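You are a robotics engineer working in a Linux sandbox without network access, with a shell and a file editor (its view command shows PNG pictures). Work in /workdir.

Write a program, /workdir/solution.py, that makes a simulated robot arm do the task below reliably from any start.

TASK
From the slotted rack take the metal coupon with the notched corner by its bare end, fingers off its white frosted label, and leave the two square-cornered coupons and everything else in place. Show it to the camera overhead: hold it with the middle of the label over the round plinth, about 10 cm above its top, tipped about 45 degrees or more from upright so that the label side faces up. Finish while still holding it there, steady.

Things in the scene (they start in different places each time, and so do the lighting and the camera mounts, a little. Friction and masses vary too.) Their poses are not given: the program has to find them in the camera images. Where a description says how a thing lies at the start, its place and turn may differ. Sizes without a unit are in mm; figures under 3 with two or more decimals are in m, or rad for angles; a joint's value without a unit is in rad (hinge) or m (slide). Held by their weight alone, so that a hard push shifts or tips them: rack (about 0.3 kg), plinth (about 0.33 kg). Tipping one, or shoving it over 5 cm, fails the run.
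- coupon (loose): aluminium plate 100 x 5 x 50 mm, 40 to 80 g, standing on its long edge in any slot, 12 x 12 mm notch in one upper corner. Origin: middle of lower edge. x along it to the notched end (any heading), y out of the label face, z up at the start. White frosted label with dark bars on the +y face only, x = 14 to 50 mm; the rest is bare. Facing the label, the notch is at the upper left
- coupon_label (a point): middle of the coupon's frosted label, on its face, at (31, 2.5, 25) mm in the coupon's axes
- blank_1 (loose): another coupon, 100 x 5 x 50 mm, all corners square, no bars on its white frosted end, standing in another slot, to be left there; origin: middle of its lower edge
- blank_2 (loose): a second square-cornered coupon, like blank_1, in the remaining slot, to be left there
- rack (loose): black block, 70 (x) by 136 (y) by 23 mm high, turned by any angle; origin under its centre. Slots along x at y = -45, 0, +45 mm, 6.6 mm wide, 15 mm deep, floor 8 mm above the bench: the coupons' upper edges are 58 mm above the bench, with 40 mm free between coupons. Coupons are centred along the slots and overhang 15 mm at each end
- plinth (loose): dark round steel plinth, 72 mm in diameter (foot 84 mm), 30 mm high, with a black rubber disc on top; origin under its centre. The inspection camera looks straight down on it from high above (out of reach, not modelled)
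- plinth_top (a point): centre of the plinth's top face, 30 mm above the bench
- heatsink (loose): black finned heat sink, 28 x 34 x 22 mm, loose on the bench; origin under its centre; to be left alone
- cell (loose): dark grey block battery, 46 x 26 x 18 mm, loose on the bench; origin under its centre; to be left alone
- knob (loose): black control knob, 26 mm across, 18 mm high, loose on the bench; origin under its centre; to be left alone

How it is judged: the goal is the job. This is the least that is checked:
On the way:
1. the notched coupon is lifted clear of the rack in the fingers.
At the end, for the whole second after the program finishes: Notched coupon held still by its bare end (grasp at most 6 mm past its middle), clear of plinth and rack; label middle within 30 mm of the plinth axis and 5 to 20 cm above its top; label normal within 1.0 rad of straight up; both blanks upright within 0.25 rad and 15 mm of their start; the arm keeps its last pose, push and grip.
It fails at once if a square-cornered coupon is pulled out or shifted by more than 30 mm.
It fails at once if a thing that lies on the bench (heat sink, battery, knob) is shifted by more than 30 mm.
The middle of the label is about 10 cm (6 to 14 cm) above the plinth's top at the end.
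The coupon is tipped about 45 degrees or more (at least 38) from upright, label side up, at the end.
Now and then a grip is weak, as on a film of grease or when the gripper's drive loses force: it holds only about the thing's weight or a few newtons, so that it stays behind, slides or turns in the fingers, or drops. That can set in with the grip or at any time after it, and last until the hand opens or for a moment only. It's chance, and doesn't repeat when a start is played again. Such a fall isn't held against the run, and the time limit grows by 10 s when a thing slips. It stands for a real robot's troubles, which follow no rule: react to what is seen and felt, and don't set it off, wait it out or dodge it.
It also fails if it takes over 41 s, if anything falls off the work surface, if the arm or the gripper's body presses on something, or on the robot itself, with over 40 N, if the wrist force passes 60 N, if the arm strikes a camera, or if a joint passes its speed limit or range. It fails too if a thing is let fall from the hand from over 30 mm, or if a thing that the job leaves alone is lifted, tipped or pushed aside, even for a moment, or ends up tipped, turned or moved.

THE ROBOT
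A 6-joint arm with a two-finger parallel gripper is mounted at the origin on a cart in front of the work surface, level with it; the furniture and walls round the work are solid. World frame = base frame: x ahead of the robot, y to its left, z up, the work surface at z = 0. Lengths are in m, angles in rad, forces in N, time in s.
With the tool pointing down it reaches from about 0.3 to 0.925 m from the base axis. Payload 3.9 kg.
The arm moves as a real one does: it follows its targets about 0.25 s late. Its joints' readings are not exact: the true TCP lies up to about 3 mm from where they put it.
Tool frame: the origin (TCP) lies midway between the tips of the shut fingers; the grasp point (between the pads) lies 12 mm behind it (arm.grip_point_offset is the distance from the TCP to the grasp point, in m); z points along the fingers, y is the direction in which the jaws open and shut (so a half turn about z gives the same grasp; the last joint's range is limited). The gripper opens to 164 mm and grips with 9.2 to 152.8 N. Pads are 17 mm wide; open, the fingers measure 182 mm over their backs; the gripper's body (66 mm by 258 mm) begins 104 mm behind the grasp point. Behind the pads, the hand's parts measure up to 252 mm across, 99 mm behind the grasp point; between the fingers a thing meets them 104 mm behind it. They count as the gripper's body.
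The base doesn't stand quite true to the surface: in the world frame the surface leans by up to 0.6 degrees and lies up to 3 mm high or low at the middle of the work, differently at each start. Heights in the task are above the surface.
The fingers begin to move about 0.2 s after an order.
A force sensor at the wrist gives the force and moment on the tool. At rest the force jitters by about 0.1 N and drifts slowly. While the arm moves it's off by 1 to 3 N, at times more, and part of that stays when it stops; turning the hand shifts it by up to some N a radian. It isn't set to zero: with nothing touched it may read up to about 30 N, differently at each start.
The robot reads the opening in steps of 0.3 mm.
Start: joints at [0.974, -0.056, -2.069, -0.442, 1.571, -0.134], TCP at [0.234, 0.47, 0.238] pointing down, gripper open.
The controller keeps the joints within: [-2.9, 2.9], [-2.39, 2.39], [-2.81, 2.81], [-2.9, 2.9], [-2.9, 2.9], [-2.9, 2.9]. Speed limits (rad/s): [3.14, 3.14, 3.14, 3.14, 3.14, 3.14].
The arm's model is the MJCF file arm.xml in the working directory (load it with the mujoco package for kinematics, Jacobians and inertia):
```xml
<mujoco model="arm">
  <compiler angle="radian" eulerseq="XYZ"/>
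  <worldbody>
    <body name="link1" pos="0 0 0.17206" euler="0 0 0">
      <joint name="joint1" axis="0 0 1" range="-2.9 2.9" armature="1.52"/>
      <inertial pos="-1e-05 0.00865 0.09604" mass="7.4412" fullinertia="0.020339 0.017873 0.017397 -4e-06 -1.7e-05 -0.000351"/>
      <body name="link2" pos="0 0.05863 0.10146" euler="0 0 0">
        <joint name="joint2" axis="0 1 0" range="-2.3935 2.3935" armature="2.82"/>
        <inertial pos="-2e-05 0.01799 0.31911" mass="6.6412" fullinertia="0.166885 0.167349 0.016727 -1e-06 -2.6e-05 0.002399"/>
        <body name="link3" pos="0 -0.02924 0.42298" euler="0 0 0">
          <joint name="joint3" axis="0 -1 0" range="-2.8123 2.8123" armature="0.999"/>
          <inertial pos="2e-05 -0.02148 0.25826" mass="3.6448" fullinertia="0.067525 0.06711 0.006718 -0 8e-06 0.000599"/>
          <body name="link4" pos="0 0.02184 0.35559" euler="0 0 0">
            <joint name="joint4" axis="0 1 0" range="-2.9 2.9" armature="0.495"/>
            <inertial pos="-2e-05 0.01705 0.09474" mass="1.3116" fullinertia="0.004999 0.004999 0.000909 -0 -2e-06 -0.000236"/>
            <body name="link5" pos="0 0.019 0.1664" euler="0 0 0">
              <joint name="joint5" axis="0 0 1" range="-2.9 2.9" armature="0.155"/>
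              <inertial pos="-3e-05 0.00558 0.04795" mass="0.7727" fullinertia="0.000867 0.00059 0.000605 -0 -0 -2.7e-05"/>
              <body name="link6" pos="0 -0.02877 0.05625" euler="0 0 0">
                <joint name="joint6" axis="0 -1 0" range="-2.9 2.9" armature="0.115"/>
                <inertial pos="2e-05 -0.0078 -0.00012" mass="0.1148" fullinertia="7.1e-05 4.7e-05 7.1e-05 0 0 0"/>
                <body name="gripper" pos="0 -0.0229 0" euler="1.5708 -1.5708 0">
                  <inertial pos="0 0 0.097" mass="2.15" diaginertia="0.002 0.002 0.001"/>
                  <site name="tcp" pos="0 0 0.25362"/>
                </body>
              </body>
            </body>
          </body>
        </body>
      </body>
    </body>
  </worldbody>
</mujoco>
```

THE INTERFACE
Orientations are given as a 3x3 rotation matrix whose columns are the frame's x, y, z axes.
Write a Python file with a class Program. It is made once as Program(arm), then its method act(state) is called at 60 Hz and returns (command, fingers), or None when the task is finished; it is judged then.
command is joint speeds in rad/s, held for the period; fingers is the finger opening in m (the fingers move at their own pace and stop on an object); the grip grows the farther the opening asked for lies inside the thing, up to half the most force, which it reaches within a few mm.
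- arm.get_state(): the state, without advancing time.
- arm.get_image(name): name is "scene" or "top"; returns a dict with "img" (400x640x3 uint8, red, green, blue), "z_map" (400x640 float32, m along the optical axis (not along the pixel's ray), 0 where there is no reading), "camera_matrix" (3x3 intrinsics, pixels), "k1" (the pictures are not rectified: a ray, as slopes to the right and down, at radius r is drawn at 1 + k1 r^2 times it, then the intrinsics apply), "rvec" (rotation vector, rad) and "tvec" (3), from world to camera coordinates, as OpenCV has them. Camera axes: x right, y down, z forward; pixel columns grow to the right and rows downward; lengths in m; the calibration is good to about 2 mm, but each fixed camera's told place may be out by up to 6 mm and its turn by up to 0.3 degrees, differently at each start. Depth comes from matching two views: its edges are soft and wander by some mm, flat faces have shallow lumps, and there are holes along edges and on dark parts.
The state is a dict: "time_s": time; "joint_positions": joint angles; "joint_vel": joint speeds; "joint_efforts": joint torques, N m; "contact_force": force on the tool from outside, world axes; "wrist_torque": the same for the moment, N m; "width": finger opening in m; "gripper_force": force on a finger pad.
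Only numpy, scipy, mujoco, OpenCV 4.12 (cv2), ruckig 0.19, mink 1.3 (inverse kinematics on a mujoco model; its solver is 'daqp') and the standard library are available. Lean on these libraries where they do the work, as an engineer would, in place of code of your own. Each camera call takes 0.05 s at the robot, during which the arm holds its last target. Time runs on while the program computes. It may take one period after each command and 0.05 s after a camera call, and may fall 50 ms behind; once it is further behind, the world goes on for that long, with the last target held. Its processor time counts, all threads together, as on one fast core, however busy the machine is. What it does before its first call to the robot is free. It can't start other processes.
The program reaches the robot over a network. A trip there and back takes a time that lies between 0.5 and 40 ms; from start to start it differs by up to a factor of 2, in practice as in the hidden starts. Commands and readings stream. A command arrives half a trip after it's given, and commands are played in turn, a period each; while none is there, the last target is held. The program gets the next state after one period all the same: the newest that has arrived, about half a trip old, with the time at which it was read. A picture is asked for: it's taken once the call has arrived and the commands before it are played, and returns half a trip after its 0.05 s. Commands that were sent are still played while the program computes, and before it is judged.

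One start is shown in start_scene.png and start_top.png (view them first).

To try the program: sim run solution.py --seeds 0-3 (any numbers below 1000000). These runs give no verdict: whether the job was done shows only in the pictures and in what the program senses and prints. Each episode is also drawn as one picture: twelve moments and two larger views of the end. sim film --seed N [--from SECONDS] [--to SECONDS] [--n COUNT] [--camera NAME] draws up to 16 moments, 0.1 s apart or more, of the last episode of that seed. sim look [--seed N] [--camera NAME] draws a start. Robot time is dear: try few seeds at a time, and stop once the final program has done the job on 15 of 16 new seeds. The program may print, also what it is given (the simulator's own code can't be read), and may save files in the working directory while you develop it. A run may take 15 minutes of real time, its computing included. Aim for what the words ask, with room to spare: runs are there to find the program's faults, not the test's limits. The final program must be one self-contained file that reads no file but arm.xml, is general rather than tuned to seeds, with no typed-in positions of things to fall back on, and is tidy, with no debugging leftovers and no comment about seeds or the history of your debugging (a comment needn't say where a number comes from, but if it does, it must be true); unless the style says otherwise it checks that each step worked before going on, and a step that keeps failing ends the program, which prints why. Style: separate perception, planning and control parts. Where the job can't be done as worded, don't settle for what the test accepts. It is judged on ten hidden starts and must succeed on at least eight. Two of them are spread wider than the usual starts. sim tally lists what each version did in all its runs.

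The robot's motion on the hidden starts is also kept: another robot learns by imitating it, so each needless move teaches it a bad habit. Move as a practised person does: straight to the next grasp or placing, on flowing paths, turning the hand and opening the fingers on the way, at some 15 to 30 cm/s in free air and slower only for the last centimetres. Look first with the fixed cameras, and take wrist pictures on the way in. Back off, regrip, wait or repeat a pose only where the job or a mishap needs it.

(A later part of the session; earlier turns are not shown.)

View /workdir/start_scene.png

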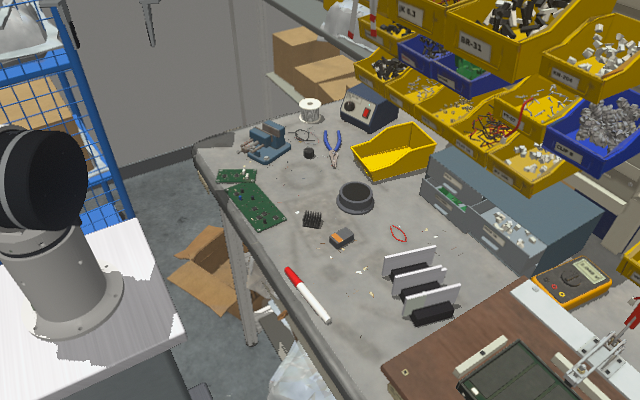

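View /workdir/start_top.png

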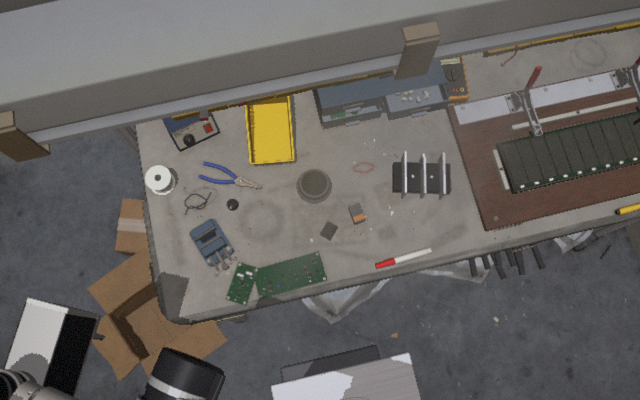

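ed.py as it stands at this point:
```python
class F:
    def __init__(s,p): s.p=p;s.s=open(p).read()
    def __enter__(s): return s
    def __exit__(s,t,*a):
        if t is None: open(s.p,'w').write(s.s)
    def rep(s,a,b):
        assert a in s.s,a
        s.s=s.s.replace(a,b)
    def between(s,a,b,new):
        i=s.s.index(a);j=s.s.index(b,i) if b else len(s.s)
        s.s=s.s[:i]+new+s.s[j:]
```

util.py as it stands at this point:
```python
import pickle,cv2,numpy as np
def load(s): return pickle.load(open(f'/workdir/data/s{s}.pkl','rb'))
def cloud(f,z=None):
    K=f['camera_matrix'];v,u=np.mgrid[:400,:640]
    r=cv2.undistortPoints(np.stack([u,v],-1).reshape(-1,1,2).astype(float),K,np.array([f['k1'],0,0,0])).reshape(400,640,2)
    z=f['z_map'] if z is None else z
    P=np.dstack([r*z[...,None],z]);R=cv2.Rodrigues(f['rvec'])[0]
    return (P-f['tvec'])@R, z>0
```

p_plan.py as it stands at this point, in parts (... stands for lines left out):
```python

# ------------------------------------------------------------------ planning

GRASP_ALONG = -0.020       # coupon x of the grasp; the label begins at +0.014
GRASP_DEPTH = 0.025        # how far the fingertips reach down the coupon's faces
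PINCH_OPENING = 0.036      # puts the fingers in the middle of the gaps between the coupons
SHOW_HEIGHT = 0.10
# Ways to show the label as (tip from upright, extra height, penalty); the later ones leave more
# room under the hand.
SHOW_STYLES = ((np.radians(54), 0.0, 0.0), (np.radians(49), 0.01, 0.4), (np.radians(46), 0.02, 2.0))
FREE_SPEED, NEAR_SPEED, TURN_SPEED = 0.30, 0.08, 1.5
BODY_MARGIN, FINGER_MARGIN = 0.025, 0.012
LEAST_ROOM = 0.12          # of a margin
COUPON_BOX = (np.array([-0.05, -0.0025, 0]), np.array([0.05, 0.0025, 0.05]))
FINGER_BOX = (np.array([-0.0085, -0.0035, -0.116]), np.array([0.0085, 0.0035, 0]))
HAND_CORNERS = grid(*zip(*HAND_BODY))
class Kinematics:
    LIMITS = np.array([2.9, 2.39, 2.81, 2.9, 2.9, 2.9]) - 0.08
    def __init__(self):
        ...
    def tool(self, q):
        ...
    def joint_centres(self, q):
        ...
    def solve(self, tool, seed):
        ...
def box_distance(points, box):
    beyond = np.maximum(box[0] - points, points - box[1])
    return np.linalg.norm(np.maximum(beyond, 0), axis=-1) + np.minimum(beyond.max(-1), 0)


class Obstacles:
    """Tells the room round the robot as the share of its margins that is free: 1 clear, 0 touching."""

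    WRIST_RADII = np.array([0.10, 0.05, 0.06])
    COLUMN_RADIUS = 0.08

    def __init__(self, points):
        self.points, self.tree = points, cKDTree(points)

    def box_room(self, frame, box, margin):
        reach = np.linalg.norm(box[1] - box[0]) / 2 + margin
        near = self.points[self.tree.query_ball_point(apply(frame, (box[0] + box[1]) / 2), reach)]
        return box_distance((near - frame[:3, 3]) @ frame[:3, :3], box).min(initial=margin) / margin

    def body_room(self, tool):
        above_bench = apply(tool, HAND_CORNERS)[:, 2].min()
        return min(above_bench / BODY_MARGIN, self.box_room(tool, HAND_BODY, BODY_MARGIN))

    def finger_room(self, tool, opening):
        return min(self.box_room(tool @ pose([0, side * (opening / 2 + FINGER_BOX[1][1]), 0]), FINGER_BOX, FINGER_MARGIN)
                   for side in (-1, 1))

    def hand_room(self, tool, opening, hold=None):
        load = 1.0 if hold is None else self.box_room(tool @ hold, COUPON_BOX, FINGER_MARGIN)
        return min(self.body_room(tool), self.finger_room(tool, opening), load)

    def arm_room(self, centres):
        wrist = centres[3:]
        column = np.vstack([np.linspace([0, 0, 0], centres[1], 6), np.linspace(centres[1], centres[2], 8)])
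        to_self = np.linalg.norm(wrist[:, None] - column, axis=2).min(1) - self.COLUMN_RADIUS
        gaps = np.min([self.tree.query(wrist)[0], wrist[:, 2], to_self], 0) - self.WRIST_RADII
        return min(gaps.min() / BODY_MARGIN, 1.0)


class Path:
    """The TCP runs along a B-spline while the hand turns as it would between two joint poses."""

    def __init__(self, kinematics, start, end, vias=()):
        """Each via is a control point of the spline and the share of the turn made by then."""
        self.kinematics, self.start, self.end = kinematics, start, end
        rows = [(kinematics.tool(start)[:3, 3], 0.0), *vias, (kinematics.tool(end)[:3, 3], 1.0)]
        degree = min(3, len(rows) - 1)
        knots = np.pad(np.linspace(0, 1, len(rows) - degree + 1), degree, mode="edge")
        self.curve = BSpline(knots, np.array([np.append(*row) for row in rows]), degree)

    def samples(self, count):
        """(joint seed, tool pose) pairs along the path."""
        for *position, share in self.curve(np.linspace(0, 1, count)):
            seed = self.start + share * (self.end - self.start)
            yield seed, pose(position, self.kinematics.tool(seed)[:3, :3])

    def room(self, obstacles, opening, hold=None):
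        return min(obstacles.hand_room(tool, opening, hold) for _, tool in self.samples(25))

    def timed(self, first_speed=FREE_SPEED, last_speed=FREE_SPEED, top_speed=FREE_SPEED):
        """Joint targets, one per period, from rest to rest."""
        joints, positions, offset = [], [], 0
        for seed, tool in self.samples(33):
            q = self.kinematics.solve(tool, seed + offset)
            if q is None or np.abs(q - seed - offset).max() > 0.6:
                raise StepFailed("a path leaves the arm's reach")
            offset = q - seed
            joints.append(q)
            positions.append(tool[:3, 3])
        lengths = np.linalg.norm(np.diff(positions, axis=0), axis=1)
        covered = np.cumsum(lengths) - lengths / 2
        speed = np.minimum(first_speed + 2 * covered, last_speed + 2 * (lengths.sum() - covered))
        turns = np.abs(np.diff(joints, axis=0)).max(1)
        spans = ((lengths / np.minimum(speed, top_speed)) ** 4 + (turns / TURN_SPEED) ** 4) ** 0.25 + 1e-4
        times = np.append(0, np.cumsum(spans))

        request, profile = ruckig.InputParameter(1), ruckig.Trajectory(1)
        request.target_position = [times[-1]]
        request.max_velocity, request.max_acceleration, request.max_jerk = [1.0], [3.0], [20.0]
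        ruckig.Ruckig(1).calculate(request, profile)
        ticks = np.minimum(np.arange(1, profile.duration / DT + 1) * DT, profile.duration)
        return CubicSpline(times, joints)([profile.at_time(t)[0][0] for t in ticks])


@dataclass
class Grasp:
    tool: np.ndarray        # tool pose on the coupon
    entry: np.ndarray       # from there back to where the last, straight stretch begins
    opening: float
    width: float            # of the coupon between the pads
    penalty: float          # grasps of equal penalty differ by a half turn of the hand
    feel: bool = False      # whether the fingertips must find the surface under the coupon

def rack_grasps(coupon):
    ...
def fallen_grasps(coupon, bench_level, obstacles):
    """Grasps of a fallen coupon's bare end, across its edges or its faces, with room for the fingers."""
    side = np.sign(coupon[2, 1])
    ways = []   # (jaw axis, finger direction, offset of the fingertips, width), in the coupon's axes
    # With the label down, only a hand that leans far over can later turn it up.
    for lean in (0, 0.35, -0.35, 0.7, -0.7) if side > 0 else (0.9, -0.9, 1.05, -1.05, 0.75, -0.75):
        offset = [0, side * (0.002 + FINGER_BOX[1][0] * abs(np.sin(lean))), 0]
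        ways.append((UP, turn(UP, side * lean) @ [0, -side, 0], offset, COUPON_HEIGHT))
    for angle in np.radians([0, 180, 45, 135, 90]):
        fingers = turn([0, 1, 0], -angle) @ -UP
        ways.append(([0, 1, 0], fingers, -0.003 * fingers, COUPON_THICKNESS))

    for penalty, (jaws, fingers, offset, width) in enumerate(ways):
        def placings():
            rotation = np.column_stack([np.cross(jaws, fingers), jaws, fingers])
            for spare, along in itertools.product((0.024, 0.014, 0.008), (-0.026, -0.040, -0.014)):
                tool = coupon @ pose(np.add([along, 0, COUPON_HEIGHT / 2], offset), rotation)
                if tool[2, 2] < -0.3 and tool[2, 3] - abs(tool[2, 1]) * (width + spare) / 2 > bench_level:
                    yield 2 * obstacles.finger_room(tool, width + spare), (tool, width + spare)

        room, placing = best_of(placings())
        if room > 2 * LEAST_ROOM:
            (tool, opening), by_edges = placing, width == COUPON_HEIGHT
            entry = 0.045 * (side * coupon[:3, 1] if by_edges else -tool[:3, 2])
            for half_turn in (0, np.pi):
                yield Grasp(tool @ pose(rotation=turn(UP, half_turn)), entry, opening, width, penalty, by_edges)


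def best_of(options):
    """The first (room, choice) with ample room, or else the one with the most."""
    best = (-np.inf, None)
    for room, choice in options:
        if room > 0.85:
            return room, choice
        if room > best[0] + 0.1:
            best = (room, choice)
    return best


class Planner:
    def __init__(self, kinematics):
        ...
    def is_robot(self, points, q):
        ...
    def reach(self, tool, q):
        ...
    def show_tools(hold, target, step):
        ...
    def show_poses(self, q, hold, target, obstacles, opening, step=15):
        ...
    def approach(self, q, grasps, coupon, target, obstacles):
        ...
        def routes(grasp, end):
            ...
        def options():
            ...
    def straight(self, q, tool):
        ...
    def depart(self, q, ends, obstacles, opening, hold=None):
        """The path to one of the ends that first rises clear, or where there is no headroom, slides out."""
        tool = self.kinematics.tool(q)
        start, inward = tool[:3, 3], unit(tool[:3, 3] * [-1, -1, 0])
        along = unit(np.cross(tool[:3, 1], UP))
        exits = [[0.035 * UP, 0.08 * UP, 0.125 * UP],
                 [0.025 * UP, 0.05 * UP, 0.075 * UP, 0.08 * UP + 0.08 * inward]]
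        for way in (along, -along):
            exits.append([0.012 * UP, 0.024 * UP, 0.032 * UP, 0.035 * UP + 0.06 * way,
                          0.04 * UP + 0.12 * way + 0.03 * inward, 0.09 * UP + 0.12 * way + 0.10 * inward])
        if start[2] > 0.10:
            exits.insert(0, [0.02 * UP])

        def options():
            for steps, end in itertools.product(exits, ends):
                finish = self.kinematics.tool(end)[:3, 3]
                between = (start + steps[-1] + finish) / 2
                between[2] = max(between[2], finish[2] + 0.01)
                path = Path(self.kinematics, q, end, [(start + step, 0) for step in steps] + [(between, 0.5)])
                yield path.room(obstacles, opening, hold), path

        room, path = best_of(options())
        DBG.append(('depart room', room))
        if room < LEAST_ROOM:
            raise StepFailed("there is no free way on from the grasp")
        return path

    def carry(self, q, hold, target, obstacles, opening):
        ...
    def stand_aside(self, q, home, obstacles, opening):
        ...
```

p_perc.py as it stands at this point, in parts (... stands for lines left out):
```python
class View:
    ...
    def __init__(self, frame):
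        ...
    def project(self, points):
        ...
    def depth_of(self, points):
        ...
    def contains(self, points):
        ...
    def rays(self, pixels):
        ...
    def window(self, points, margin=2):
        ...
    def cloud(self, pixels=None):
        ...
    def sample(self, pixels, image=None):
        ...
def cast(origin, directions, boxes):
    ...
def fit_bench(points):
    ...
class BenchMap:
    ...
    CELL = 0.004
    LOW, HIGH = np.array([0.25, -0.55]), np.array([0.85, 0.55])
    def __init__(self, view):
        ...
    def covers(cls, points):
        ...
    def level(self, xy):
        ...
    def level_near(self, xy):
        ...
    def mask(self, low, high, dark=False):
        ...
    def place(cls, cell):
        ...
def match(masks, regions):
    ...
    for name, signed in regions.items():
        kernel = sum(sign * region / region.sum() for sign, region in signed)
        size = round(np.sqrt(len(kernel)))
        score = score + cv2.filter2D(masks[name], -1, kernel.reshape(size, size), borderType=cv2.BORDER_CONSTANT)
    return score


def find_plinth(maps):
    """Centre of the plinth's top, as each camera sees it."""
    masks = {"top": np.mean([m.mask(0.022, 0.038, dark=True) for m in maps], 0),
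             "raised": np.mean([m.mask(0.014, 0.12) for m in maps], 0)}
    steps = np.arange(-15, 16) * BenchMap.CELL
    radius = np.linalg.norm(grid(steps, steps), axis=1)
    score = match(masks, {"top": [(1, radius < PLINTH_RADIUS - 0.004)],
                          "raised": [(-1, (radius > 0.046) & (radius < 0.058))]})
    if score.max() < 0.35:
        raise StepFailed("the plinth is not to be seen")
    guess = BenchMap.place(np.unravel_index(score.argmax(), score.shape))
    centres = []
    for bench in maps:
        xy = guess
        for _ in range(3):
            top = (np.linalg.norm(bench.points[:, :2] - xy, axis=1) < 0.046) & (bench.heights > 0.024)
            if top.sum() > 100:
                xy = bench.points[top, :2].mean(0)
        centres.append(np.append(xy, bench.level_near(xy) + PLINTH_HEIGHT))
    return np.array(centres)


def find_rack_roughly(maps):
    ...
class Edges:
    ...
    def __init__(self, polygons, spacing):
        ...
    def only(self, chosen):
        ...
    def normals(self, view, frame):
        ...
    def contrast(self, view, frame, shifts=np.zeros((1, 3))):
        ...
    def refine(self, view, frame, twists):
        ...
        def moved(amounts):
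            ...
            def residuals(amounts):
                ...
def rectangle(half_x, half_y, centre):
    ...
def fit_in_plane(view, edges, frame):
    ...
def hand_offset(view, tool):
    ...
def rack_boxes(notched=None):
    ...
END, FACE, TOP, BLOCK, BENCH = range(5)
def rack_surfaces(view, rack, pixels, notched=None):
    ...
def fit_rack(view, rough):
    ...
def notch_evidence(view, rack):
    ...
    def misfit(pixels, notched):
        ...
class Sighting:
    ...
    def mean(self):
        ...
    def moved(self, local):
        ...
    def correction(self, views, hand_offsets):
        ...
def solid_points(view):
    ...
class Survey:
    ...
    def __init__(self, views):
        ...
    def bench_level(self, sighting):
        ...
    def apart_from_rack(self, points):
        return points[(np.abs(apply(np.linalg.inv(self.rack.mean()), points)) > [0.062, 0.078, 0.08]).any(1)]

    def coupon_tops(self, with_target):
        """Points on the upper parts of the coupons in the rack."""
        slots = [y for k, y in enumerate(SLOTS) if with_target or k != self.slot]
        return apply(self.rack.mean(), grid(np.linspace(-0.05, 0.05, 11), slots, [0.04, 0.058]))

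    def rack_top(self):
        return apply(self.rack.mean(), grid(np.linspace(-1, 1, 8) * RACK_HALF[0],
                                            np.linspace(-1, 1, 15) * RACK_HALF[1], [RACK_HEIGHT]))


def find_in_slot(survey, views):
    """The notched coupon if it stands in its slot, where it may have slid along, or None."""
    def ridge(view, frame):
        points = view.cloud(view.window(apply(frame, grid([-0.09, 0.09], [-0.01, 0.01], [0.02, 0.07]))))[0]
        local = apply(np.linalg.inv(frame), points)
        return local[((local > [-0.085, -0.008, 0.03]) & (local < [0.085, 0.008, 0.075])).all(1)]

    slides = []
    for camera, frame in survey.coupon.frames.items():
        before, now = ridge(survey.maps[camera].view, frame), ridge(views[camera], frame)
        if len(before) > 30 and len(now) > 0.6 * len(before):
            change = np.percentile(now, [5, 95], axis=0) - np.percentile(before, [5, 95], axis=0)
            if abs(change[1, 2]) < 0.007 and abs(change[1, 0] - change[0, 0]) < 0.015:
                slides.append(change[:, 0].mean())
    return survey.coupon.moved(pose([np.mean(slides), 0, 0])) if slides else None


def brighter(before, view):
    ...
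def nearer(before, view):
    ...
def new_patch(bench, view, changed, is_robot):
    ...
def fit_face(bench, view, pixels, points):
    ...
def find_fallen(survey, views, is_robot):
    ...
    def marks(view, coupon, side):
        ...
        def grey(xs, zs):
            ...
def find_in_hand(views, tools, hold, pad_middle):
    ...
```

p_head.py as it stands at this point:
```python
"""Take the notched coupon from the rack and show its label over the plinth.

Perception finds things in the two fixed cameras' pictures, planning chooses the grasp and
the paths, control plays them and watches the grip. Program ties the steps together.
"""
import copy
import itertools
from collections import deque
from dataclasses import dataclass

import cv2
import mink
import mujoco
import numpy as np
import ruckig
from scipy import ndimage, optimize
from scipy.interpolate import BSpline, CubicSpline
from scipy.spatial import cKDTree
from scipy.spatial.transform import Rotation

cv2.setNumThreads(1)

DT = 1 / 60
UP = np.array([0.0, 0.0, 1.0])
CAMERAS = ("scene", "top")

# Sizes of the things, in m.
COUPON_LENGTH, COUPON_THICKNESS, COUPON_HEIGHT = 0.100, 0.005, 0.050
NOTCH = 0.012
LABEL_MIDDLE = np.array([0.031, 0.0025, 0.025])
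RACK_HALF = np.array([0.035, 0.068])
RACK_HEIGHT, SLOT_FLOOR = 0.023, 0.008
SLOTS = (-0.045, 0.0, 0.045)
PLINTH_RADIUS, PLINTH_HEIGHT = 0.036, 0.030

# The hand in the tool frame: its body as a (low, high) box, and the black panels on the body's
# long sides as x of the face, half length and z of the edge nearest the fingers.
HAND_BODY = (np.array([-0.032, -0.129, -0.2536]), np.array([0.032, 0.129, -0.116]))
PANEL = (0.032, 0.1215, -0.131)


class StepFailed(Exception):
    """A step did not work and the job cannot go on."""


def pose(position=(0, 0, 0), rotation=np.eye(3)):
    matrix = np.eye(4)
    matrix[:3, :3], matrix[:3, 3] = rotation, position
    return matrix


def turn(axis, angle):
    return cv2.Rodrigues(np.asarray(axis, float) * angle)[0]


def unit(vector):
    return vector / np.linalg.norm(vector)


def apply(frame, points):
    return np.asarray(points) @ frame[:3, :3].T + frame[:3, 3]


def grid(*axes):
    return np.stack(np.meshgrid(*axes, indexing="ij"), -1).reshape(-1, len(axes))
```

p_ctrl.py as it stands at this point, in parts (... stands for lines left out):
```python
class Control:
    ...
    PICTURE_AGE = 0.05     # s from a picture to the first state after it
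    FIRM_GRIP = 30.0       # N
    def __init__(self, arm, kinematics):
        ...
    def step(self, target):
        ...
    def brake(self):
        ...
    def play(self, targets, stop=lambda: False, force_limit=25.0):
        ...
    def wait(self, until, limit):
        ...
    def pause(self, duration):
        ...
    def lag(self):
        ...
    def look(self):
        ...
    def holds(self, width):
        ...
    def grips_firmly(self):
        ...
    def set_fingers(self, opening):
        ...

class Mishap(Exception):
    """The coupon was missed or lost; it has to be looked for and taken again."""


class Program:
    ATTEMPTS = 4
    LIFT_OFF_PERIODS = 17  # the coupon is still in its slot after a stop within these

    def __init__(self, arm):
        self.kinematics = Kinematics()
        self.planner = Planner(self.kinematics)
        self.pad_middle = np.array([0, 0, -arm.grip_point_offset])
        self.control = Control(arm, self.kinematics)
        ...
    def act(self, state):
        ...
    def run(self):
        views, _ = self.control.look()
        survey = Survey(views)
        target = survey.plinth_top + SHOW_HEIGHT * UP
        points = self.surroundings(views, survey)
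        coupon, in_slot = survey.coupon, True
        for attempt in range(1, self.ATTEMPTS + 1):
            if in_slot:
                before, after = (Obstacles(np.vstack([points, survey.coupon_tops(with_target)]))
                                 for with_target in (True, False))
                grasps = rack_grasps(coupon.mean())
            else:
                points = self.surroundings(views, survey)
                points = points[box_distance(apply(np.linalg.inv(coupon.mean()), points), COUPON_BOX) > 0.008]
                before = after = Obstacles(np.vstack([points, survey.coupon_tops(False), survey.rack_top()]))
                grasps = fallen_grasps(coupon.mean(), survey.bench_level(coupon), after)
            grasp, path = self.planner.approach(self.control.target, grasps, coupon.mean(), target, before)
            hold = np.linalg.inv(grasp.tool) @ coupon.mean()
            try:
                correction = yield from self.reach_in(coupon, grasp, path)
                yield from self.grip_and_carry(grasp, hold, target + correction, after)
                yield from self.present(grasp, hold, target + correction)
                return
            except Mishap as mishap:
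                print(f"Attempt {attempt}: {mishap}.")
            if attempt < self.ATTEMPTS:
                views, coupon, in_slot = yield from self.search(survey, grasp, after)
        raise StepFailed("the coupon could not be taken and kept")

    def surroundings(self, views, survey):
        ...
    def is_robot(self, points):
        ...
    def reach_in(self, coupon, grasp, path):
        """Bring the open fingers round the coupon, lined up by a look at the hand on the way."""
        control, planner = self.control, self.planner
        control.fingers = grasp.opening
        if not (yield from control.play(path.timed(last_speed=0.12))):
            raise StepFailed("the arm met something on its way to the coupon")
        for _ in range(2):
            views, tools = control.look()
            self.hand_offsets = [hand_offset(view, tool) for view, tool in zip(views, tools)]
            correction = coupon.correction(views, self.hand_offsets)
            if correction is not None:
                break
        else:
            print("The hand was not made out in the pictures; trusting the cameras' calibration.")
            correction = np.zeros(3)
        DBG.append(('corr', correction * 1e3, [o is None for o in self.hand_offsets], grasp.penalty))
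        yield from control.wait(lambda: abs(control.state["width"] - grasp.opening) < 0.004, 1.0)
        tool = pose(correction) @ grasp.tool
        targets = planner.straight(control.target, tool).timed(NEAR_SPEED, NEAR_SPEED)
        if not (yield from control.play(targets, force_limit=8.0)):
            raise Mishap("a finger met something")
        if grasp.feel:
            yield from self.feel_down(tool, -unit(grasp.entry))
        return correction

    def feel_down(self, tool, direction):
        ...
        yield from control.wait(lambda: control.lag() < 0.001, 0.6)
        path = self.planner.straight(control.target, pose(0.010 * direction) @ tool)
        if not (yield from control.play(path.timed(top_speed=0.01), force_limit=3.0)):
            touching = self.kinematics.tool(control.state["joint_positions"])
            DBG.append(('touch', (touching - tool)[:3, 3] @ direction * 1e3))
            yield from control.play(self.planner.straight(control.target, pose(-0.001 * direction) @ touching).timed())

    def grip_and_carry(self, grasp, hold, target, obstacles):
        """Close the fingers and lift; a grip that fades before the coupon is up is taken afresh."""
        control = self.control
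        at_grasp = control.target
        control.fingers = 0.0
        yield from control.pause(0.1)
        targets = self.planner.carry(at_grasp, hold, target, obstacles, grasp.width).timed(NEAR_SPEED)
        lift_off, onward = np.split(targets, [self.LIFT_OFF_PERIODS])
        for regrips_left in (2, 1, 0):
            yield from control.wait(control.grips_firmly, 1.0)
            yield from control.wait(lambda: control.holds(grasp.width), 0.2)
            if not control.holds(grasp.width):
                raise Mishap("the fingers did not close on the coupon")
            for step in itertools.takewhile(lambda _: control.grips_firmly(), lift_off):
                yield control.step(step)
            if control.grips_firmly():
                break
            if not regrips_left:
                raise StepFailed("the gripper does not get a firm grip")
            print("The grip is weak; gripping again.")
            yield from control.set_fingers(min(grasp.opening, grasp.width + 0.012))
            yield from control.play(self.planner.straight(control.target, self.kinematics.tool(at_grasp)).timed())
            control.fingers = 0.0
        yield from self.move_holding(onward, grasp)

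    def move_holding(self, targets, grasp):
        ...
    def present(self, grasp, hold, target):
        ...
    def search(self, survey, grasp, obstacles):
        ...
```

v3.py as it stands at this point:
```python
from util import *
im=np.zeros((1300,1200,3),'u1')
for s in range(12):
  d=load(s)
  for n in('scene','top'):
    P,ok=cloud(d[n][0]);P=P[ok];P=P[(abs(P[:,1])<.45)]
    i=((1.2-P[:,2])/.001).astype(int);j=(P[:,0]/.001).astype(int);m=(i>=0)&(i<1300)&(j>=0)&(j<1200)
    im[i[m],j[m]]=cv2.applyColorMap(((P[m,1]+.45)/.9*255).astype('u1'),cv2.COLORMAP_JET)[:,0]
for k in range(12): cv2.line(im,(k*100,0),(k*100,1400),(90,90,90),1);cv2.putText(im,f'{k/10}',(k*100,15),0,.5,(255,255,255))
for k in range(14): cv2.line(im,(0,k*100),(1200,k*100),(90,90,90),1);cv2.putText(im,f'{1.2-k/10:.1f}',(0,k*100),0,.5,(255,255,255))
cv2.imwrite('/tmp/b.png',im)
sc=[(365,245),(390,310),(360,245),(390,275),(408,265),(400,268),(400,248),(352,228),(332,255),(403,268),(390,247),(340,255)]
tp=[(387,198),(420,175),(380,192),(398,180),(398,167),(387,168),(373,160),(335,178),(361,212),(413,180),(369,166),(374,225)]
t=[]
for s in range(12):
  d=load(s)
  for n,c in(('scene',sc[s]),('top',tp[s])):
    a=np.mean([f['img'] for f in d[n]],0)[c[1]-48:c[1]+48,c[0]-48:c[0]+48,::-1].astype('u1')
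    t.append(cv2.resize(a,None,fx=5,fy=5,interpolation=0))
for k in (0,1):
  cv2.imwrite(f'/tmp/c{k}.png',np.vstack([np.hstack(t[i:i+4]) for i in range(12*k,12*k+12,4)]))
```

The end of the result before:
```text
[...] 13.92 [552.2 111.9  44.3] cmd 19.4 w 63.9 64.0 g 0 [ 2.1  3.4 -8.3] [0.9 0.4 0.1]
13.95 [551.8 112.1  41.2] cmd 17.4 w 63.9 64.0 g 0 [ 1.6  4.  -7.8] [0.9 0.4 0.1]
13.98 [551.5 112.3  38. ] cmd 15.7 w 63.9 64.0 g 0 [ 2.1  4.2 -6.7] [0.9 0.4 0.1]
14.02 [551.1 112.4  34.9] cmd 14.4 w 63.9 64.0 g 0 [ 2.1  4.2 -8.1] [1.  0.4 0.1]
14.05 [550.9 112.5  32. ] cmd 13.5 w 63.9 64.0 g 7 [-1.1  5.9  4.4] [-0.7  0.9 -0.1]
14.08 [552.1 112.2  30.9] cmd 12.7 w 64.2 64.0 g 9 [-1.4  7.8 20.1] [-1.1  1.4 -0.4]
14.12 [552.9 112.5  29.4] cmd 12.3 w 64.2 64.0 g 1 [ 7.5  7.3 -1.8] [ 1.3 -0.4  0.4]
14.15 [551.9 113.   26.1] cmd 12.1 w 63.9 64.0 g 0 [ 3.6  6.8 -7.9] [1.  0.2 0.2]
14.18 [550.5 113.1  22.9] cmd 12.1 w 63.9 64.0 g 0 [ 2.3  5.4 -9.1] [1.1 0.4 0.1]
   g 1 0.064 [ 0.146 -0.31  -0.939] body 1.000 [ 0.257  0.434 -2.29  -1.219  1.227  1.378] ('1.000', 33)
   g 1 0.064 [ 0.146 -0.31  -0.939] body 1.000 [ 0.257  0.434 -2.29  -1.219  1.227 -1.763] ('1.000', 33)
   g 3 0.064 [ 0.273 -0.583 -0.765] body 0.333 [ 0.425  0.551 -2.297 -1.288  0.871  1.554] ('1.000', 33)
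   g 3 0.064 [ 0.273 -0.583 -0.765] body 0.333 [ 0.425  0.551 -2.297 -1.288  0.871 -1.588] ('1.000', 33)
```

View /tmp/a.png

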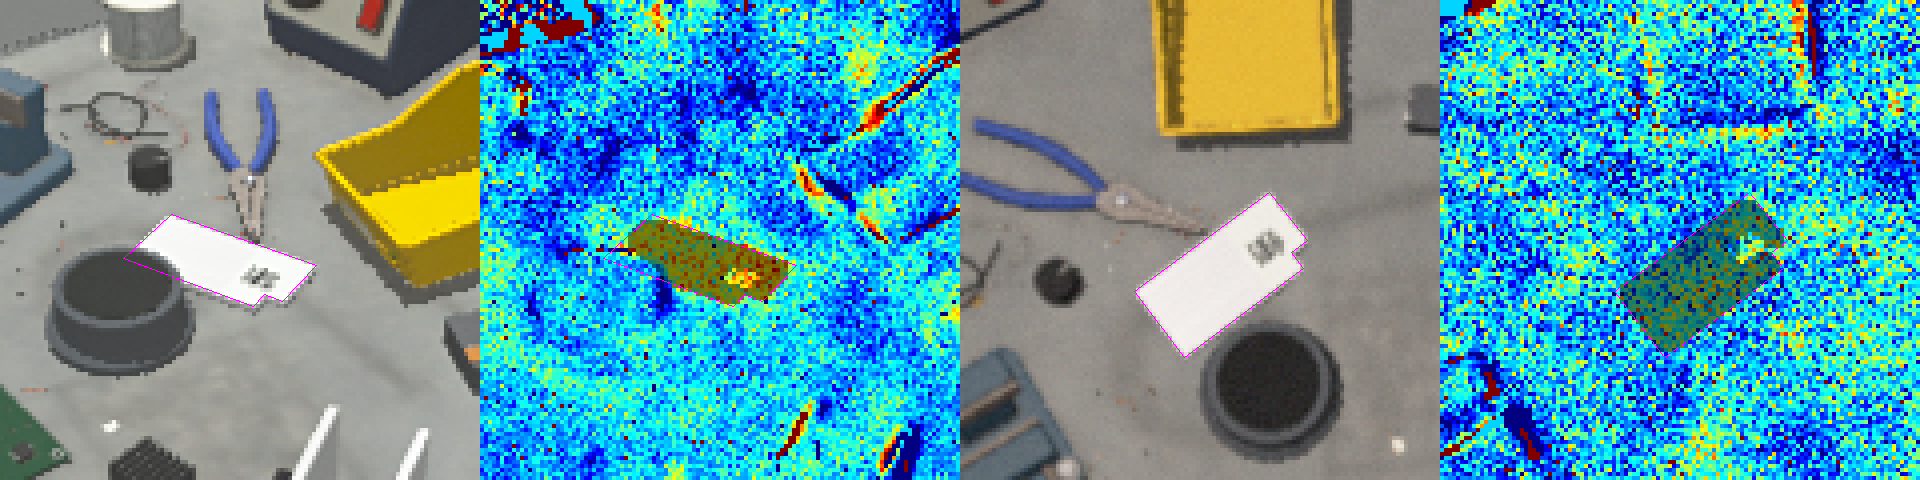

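```bash
cd /workdir; python - <<'E'
from ed import F
with F('p_plan.py') as f:
    f.rep("side * (0.002 + FINGER_BOX[1][0] * abs(np.sin(lean)))","side * (TIP_GAP - COUPON_THICKNESS / 2 + FINGER_BOX[1][0] * abs(np.sin(lean)))")
    f.rep("SHOW_HEIGHT = 0.10\n","TIP_GAP = 0.0018           # between the fingertips and what a fallen coupon lies on\nSHOW_HEIGHT = 0.10\n")
    f.rep("    feel: bool = False      # whether the fingertips must find the surface under the coupon\n","")
    f.between("    ways = []","def best_of",'''    ways = []   # (jaw axis, finger direction, offset of the fingertips, way back, width), in the coupon's axes
    # With the label down, only a hand that leans far over can later turn it up.
    for lean in (0, 0.35, -0.35, 0.7, -0.7) if side > 0 else (0.9, -0.9, 1.05, -1.05, 0.75, -0.75):
        back = np.array([0, side, 0])
        height = TIP_GAP - COUPON_THICKNESS / 2 + FINGER_BOX[1][0] * abs(np.sin(lean))
        ways.append((UP, turn(UP, side * lean) @ -back, height * back, back, COUPON_HEIGHT))
    for angle in np.radians([0, 180, 45, 135, 90]):
        back = turn([0, 1, 0], -angle) @ UP
        ways.append(([0, 1, 0], -back, 0.003 * back, back, COUPON_THICKNESS))

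    def placings(jaws, fingers, offset, entry, width):
        rotation = np.column_stack([np.cross(jaws, fingers), jaws, fingers])
        for spare, along in itertools.product((0.024, 0.014, 0.008), (-0.026, -0.040, -0.014)):
            tool, opening = coupon @ pose(offset + [along, 0, COUPON_HEIGHT / 2], rotation), width + spare
            if tool[2, 2] < -0.3 and tool[2, 3] - abs(tool[2, 1]) * opening / 2 > bench_level + TIP_GAP / 2:
                room = min(obstacles.finger_room(pose(share * entry) @ tool, opening) for share in (0, 0.3, 0.6, 1))
                yield room, (tool, opening)

    for penalty, (jaws, fingers, offset, back, width) in enumerate(ways):
        entry = 0.045 * coupon[:3, :3] @ back
        room, placing = best_of(placings(jaws, fingers, offset, entry, width), ample=0.45)
        if room > LEAST_ROOM:
            for half_turn in (0, np.pi):
                yield Grasp(placing[0] @ pose(rotation=turn(UP, half_turn)), entry, placing[1], width, penalty)


''')
    f.rep("def best_of(options):","def best_of(options, ample=0.85):");f.rep("if room > 0.85:","if room > ample:")
    f.rep('''        DBG.append(('depart room', room))
        if room < LEAST_ROOM:''','''        DBG.append(('depart room', room))
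        if room < min(LEAST_ROOM, obstacles.hand_room(tool, opening, hold) - 0.1):''')
with F('p_perc.py') as f:
    f.between('    def rack_top(self)','def find_in_slot','''    def rack_and_plinth(self):
        """Points on the rack's block and round the plinth, whose edges depth rounds off."""
        block = grid(np.linspace(-1, 1, 9) * RACK_HALF[0], np.linspace(-1, 1, 17) * RACK_HALF[1], [RACK_HEIGHT])
        circle = np.array([turn(UP, angle)[:, 0] for angle in np.linspace(0, 2 * np.pi, 48)])
        return np.vstack([apply(self.rack.mean(), block), self.plinth_top + PLINTH_RADIUS * circle,
                          self.plinth_top + PLINTH_FOOT_RADIUS * circle - 0.8 * PLINTH_HEIGHT * UP])


''')
    f.rep('''        centres.append(np.append(xy, bench.level_near(xy) + PLINTH_HEIGHT))
    return np.array(centres)''','''        rough = pose([*xy, bench.level_near(xy) + PLINTH_HEIGHT])
        centres.append(fit_disc(bench.view, rough)[:3, 3])
    return np.array(centres)''')
    f.rep('''def find_plinth(maps):''','''def fit_disc(view, rough):
    """Centre a rough frame on the plinth's top, by the far half of its dark rim."""
    rim = np.array([turn(UP, -angle)[:, 0] for angle in np.linspace(0, 2 * np.pi, 24, endpoint=False)])
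    edges = Edges([PLINTH_RADIUS * rim], 0.003)
    edges = edges.only(edges.points @ unit(rough[:3, 3] - view.centre) > 0)
    steps = np.arange(-0.01, 0.0101, 0.001)
    shifts = grid(steps, steps, [0])
    return pose(shifts[edges.contrast(view, rough, shifts).argmax()]) @ rough


def find_plinth(maps):''')
with F('p_head.py') as f:
    f.rep("PLINTH_RADIUS, PLINTH_HEIGHT = 0.036, 0.030","PLINTH_RADIUS, PLINTH_FOOT_RADIUS, PLINTH_HEIGHT = 0.036, 0.042, 0.030")
with F('p_ctrl.py') as f:
    f.rep("survey.rack_top()","survey.rack_and_plinth()")
    f.between("        if grasp.feel:","    def grip_and_carry","        return correction\n\n")
    f.rep("LIFT_OFF_PERIODS = 17","LIFT_OFF_PERIODS = 21")
with F('t6.py') as f: f.rep("rack_top","rack_and_plinth")
E
cat > t11.py <<'E'
import sys
exec(''.join(open(f).read() for f in('p_head.py','p_perc.py','p_plan.py')));DBG=[]
from util import load
np.set_printoptions(precision=1,suppress=True,linewidth=200)
T=[]
for s in [*range(12),*range(100,112)]:
    d=load(s);V=[View(d[n][0]) for n in CAMERAS];S=Survey(V);p=find_plinth(S.maps)
    print(s,(p[1]-p[0])*1e3-(S.rack.frames[1]-S.rack.frames[0])[:3,3]*1e3,end=' | ')
    for k,v in enumerate(V):
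        c=v.project(p[k]).astype(int);a=cv2.resize(d[CAMERAS[k]][0]['img'][c[1]-30:c[1]+30,c[0]-30:c[0]+30,::-1],None,fx=4,fy=4,interpolation=0)
        r=np.array([turn(UP,x)[:,0] for x in np.linspace(0,6.28,30)])*.036+p[k]
        for x in (v.project(r)-c+30.5)*4: cv2.circle(a,tuple(map(int,x)),1,(0,0,255))
        T.append(a)
cv2.imwrite('/tmp/b.png',np.vstack([np.hstack(T[i:i+8]) for i in range(0,48,8)]))
E
python t11.py; python t6.py f0:3 f7:3| grep ' g '
```

View /tmp/b.png

```text
0 [-1.7 -1.4 -1.7] | 1 [-4.   2.5 -0.5] | 2 [-2.2  9.6 -0.5] | 3 [-0.7  0.9 -1.1] | 4 [-1.9  0.7 -0.3] | 5 [-1.1  0.3 -0.1] | 6 [-0.3  8.6 -0.1] | 7 [-4.  -1.5 -0.8] | 8 [-1.   8.8 -0.6] | 9 [-3.3  1.1 -1.1] | 10 [-1.3  9.   0.6] | 11 [ 2.2 -0.5 -1. ] | 100 [-2.3 11.7 -0.4] | 101 [-0.7  9.5 -0.7] | 102 [-3.2 -0.1 -1.3] | 103 [-2.6 -3.1  0.6] | 104 [-0.6 12.6  0.7] | 105 [-0.1 -1.8  1.7] | 106 [-3.   6.   0.2] | 107 [-3.6  1.1  0.2] | 108 [-4.1  0.4 -0.6] | 109 [-1.5  8.3 -2.8] | 110 [ 0.8  9.  -1.4] | 111 [-0.3 11.1 -0.7] |    g 3 0.064 [ 0.273 -0.583 -0.765] body 0.228 [ 0.425  0.559 -2.297 -1.297  0.871  1.554] ('1.000', 33)
   g 3 0.064 [ 0.273 -0.583 -0.765] body 0.228 [ 0.425  0.559 -2.297 -1.297  0.871 -1.588] ('1.000', 33)
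```

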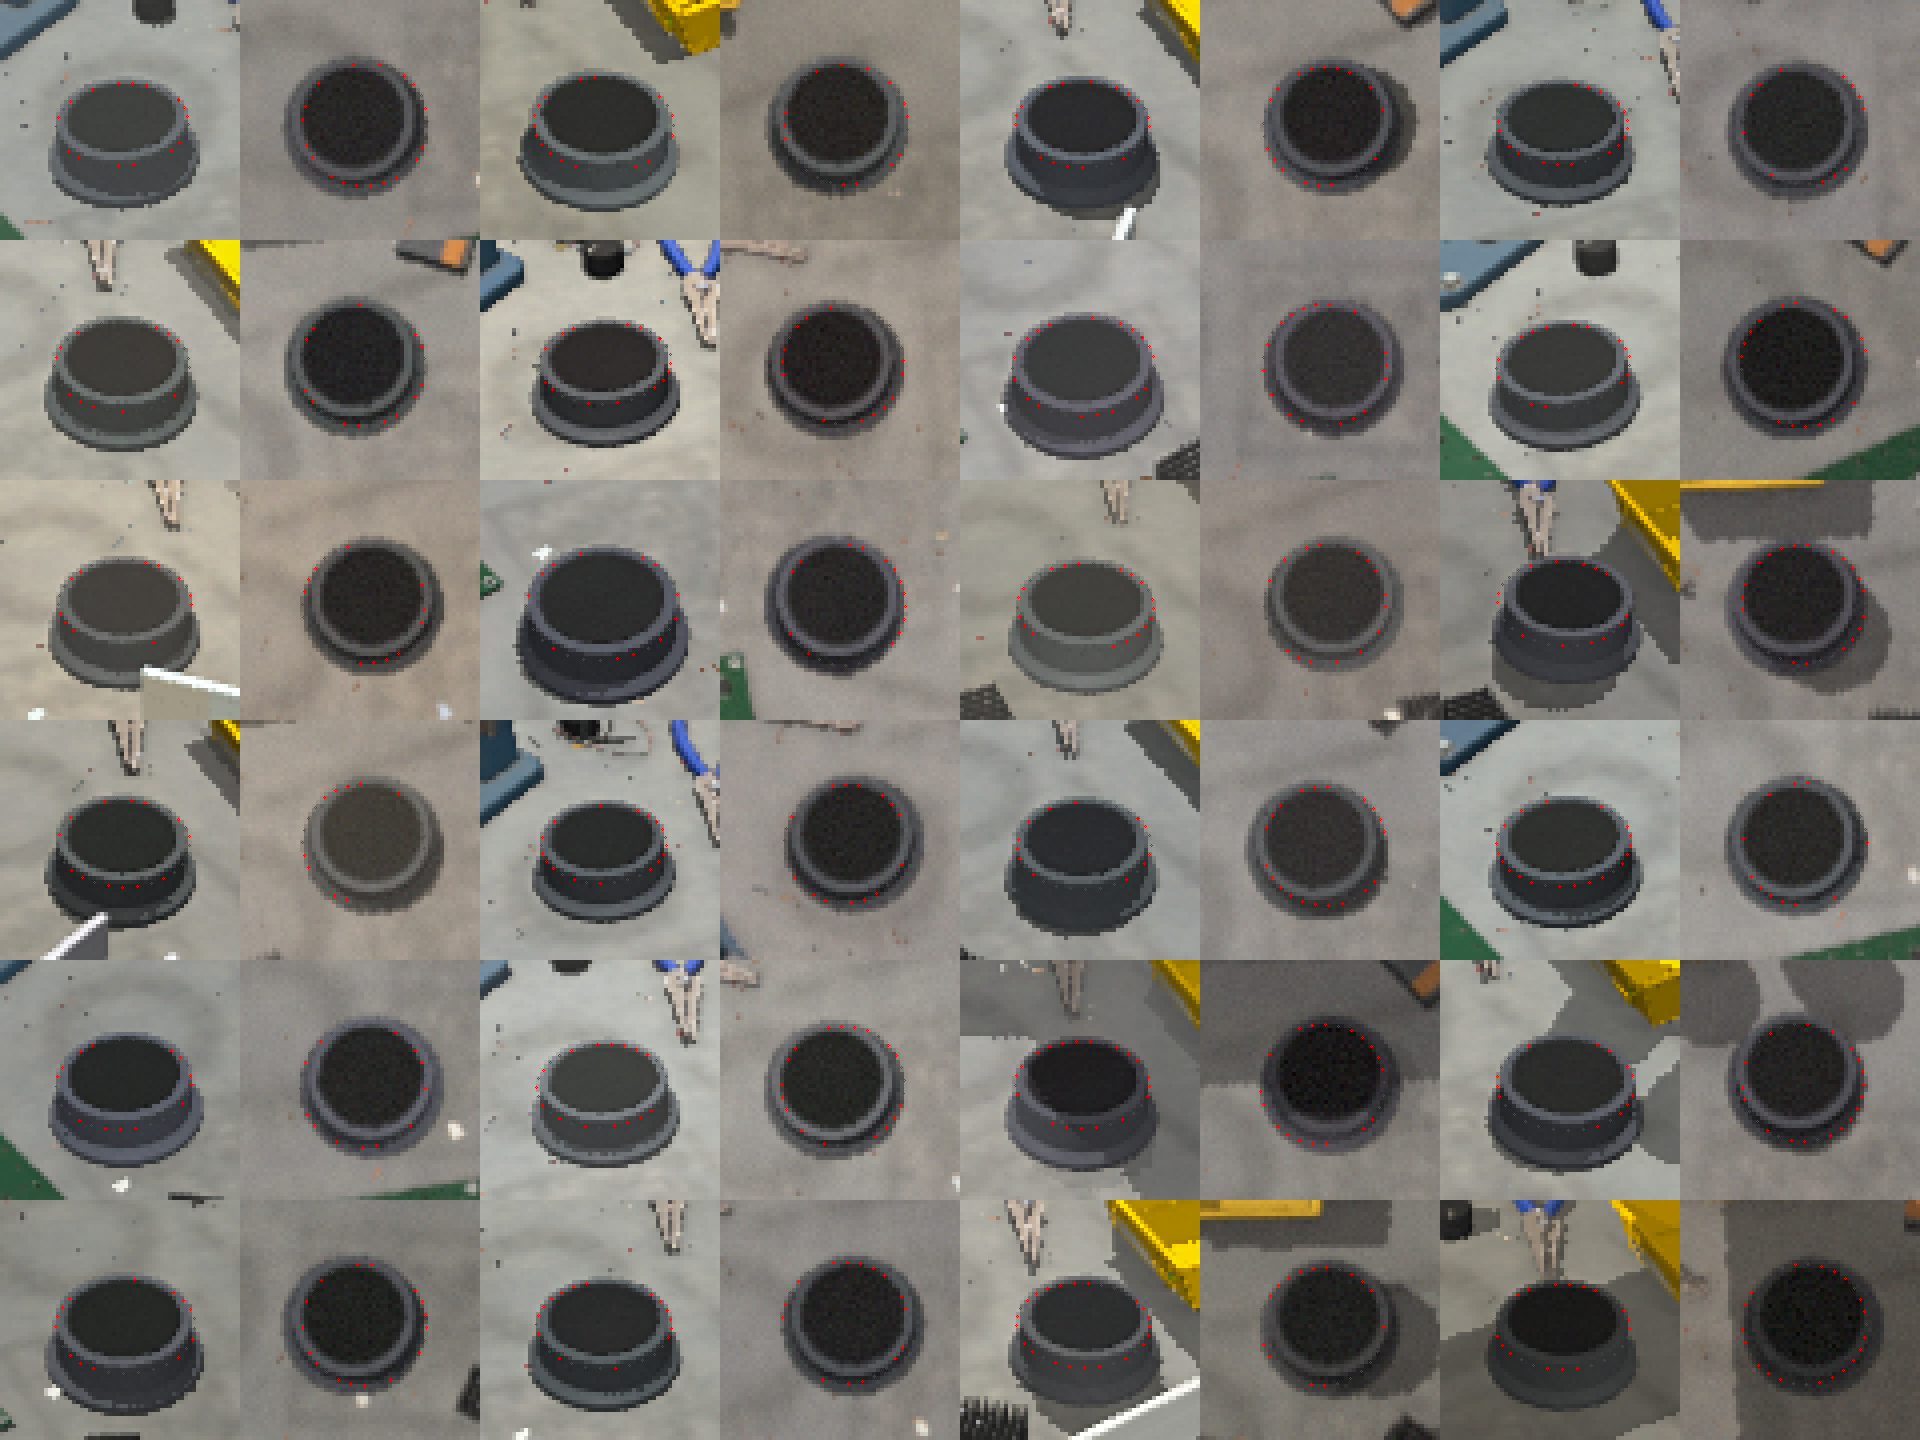

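```bash
cd /workdir; python - <<'E'
from ed import F
with F('p_perc.py') as f:
    f.rep("by the far half of its dark rim.","by the outline of the black rubber disc.")
    f.rep('''Edges([PLINTH_RADIUS * rim], 0.003)
    edges = edges.only(edges.points @ unit(rough[:3, 3] - view.centre) > 0)
''','''Edges([DISC_RADIUS * rim], 0.003)
''')
with F('p_head.py') as f:
    f.rep("0.036, 0.042, 0.030\n","0.036, 0.042, 0.030\nDISC_RADIUS = 0.029\n")
with F('t11.py') as f: f.rep("*.036+","*.029+")
E
python t11.py; python t6.py f0:3 f7:3| grep ' g '
```

View /tmp/b.png

```text
0 [ 0.3 -0.4 -1.7] | 1 [ 1.  -0.5 -0.5] | 2 [ 0.8 -1.4 -0.5] | 3 [ 1.3  1.9 -1.1] | 4 [ 2.1 -0.3 -0.3] | 5 [ 1.9  2.3 -0.1] | 6 [ 0.7 -1.4 -0.1] | 7 [-1.  -0.5 -0.8] | 8 [-0.  -1.2 -0.6] | 9 [ 0.7  0.1 -1.1] | 10 [-0.3 -1.   0.6] | 11 [ 1.2 -0.5 -1. ] | 100 [ 0.7  0.7 -0.4] | 101 [ 1.3 -1.5 -0.7] | 102 [ 0.8 -1.1 -1.3] | 103 [-0.6 -1.1  0.6] | 104 [0.4 1.6 0.7] | 105 [ 0.9 -0.8  1.7] | 106 [ 0.  -3.   0.2] | 107 [1.4 0.1 0.2] | 108 [-1.1  0.4 -0.6] | 109 [ 0.5 -1.7 -2.8] | 110 [-0.2 -1.  -1.4] | 111 [ 0.7  2.1 -0.7] |
```

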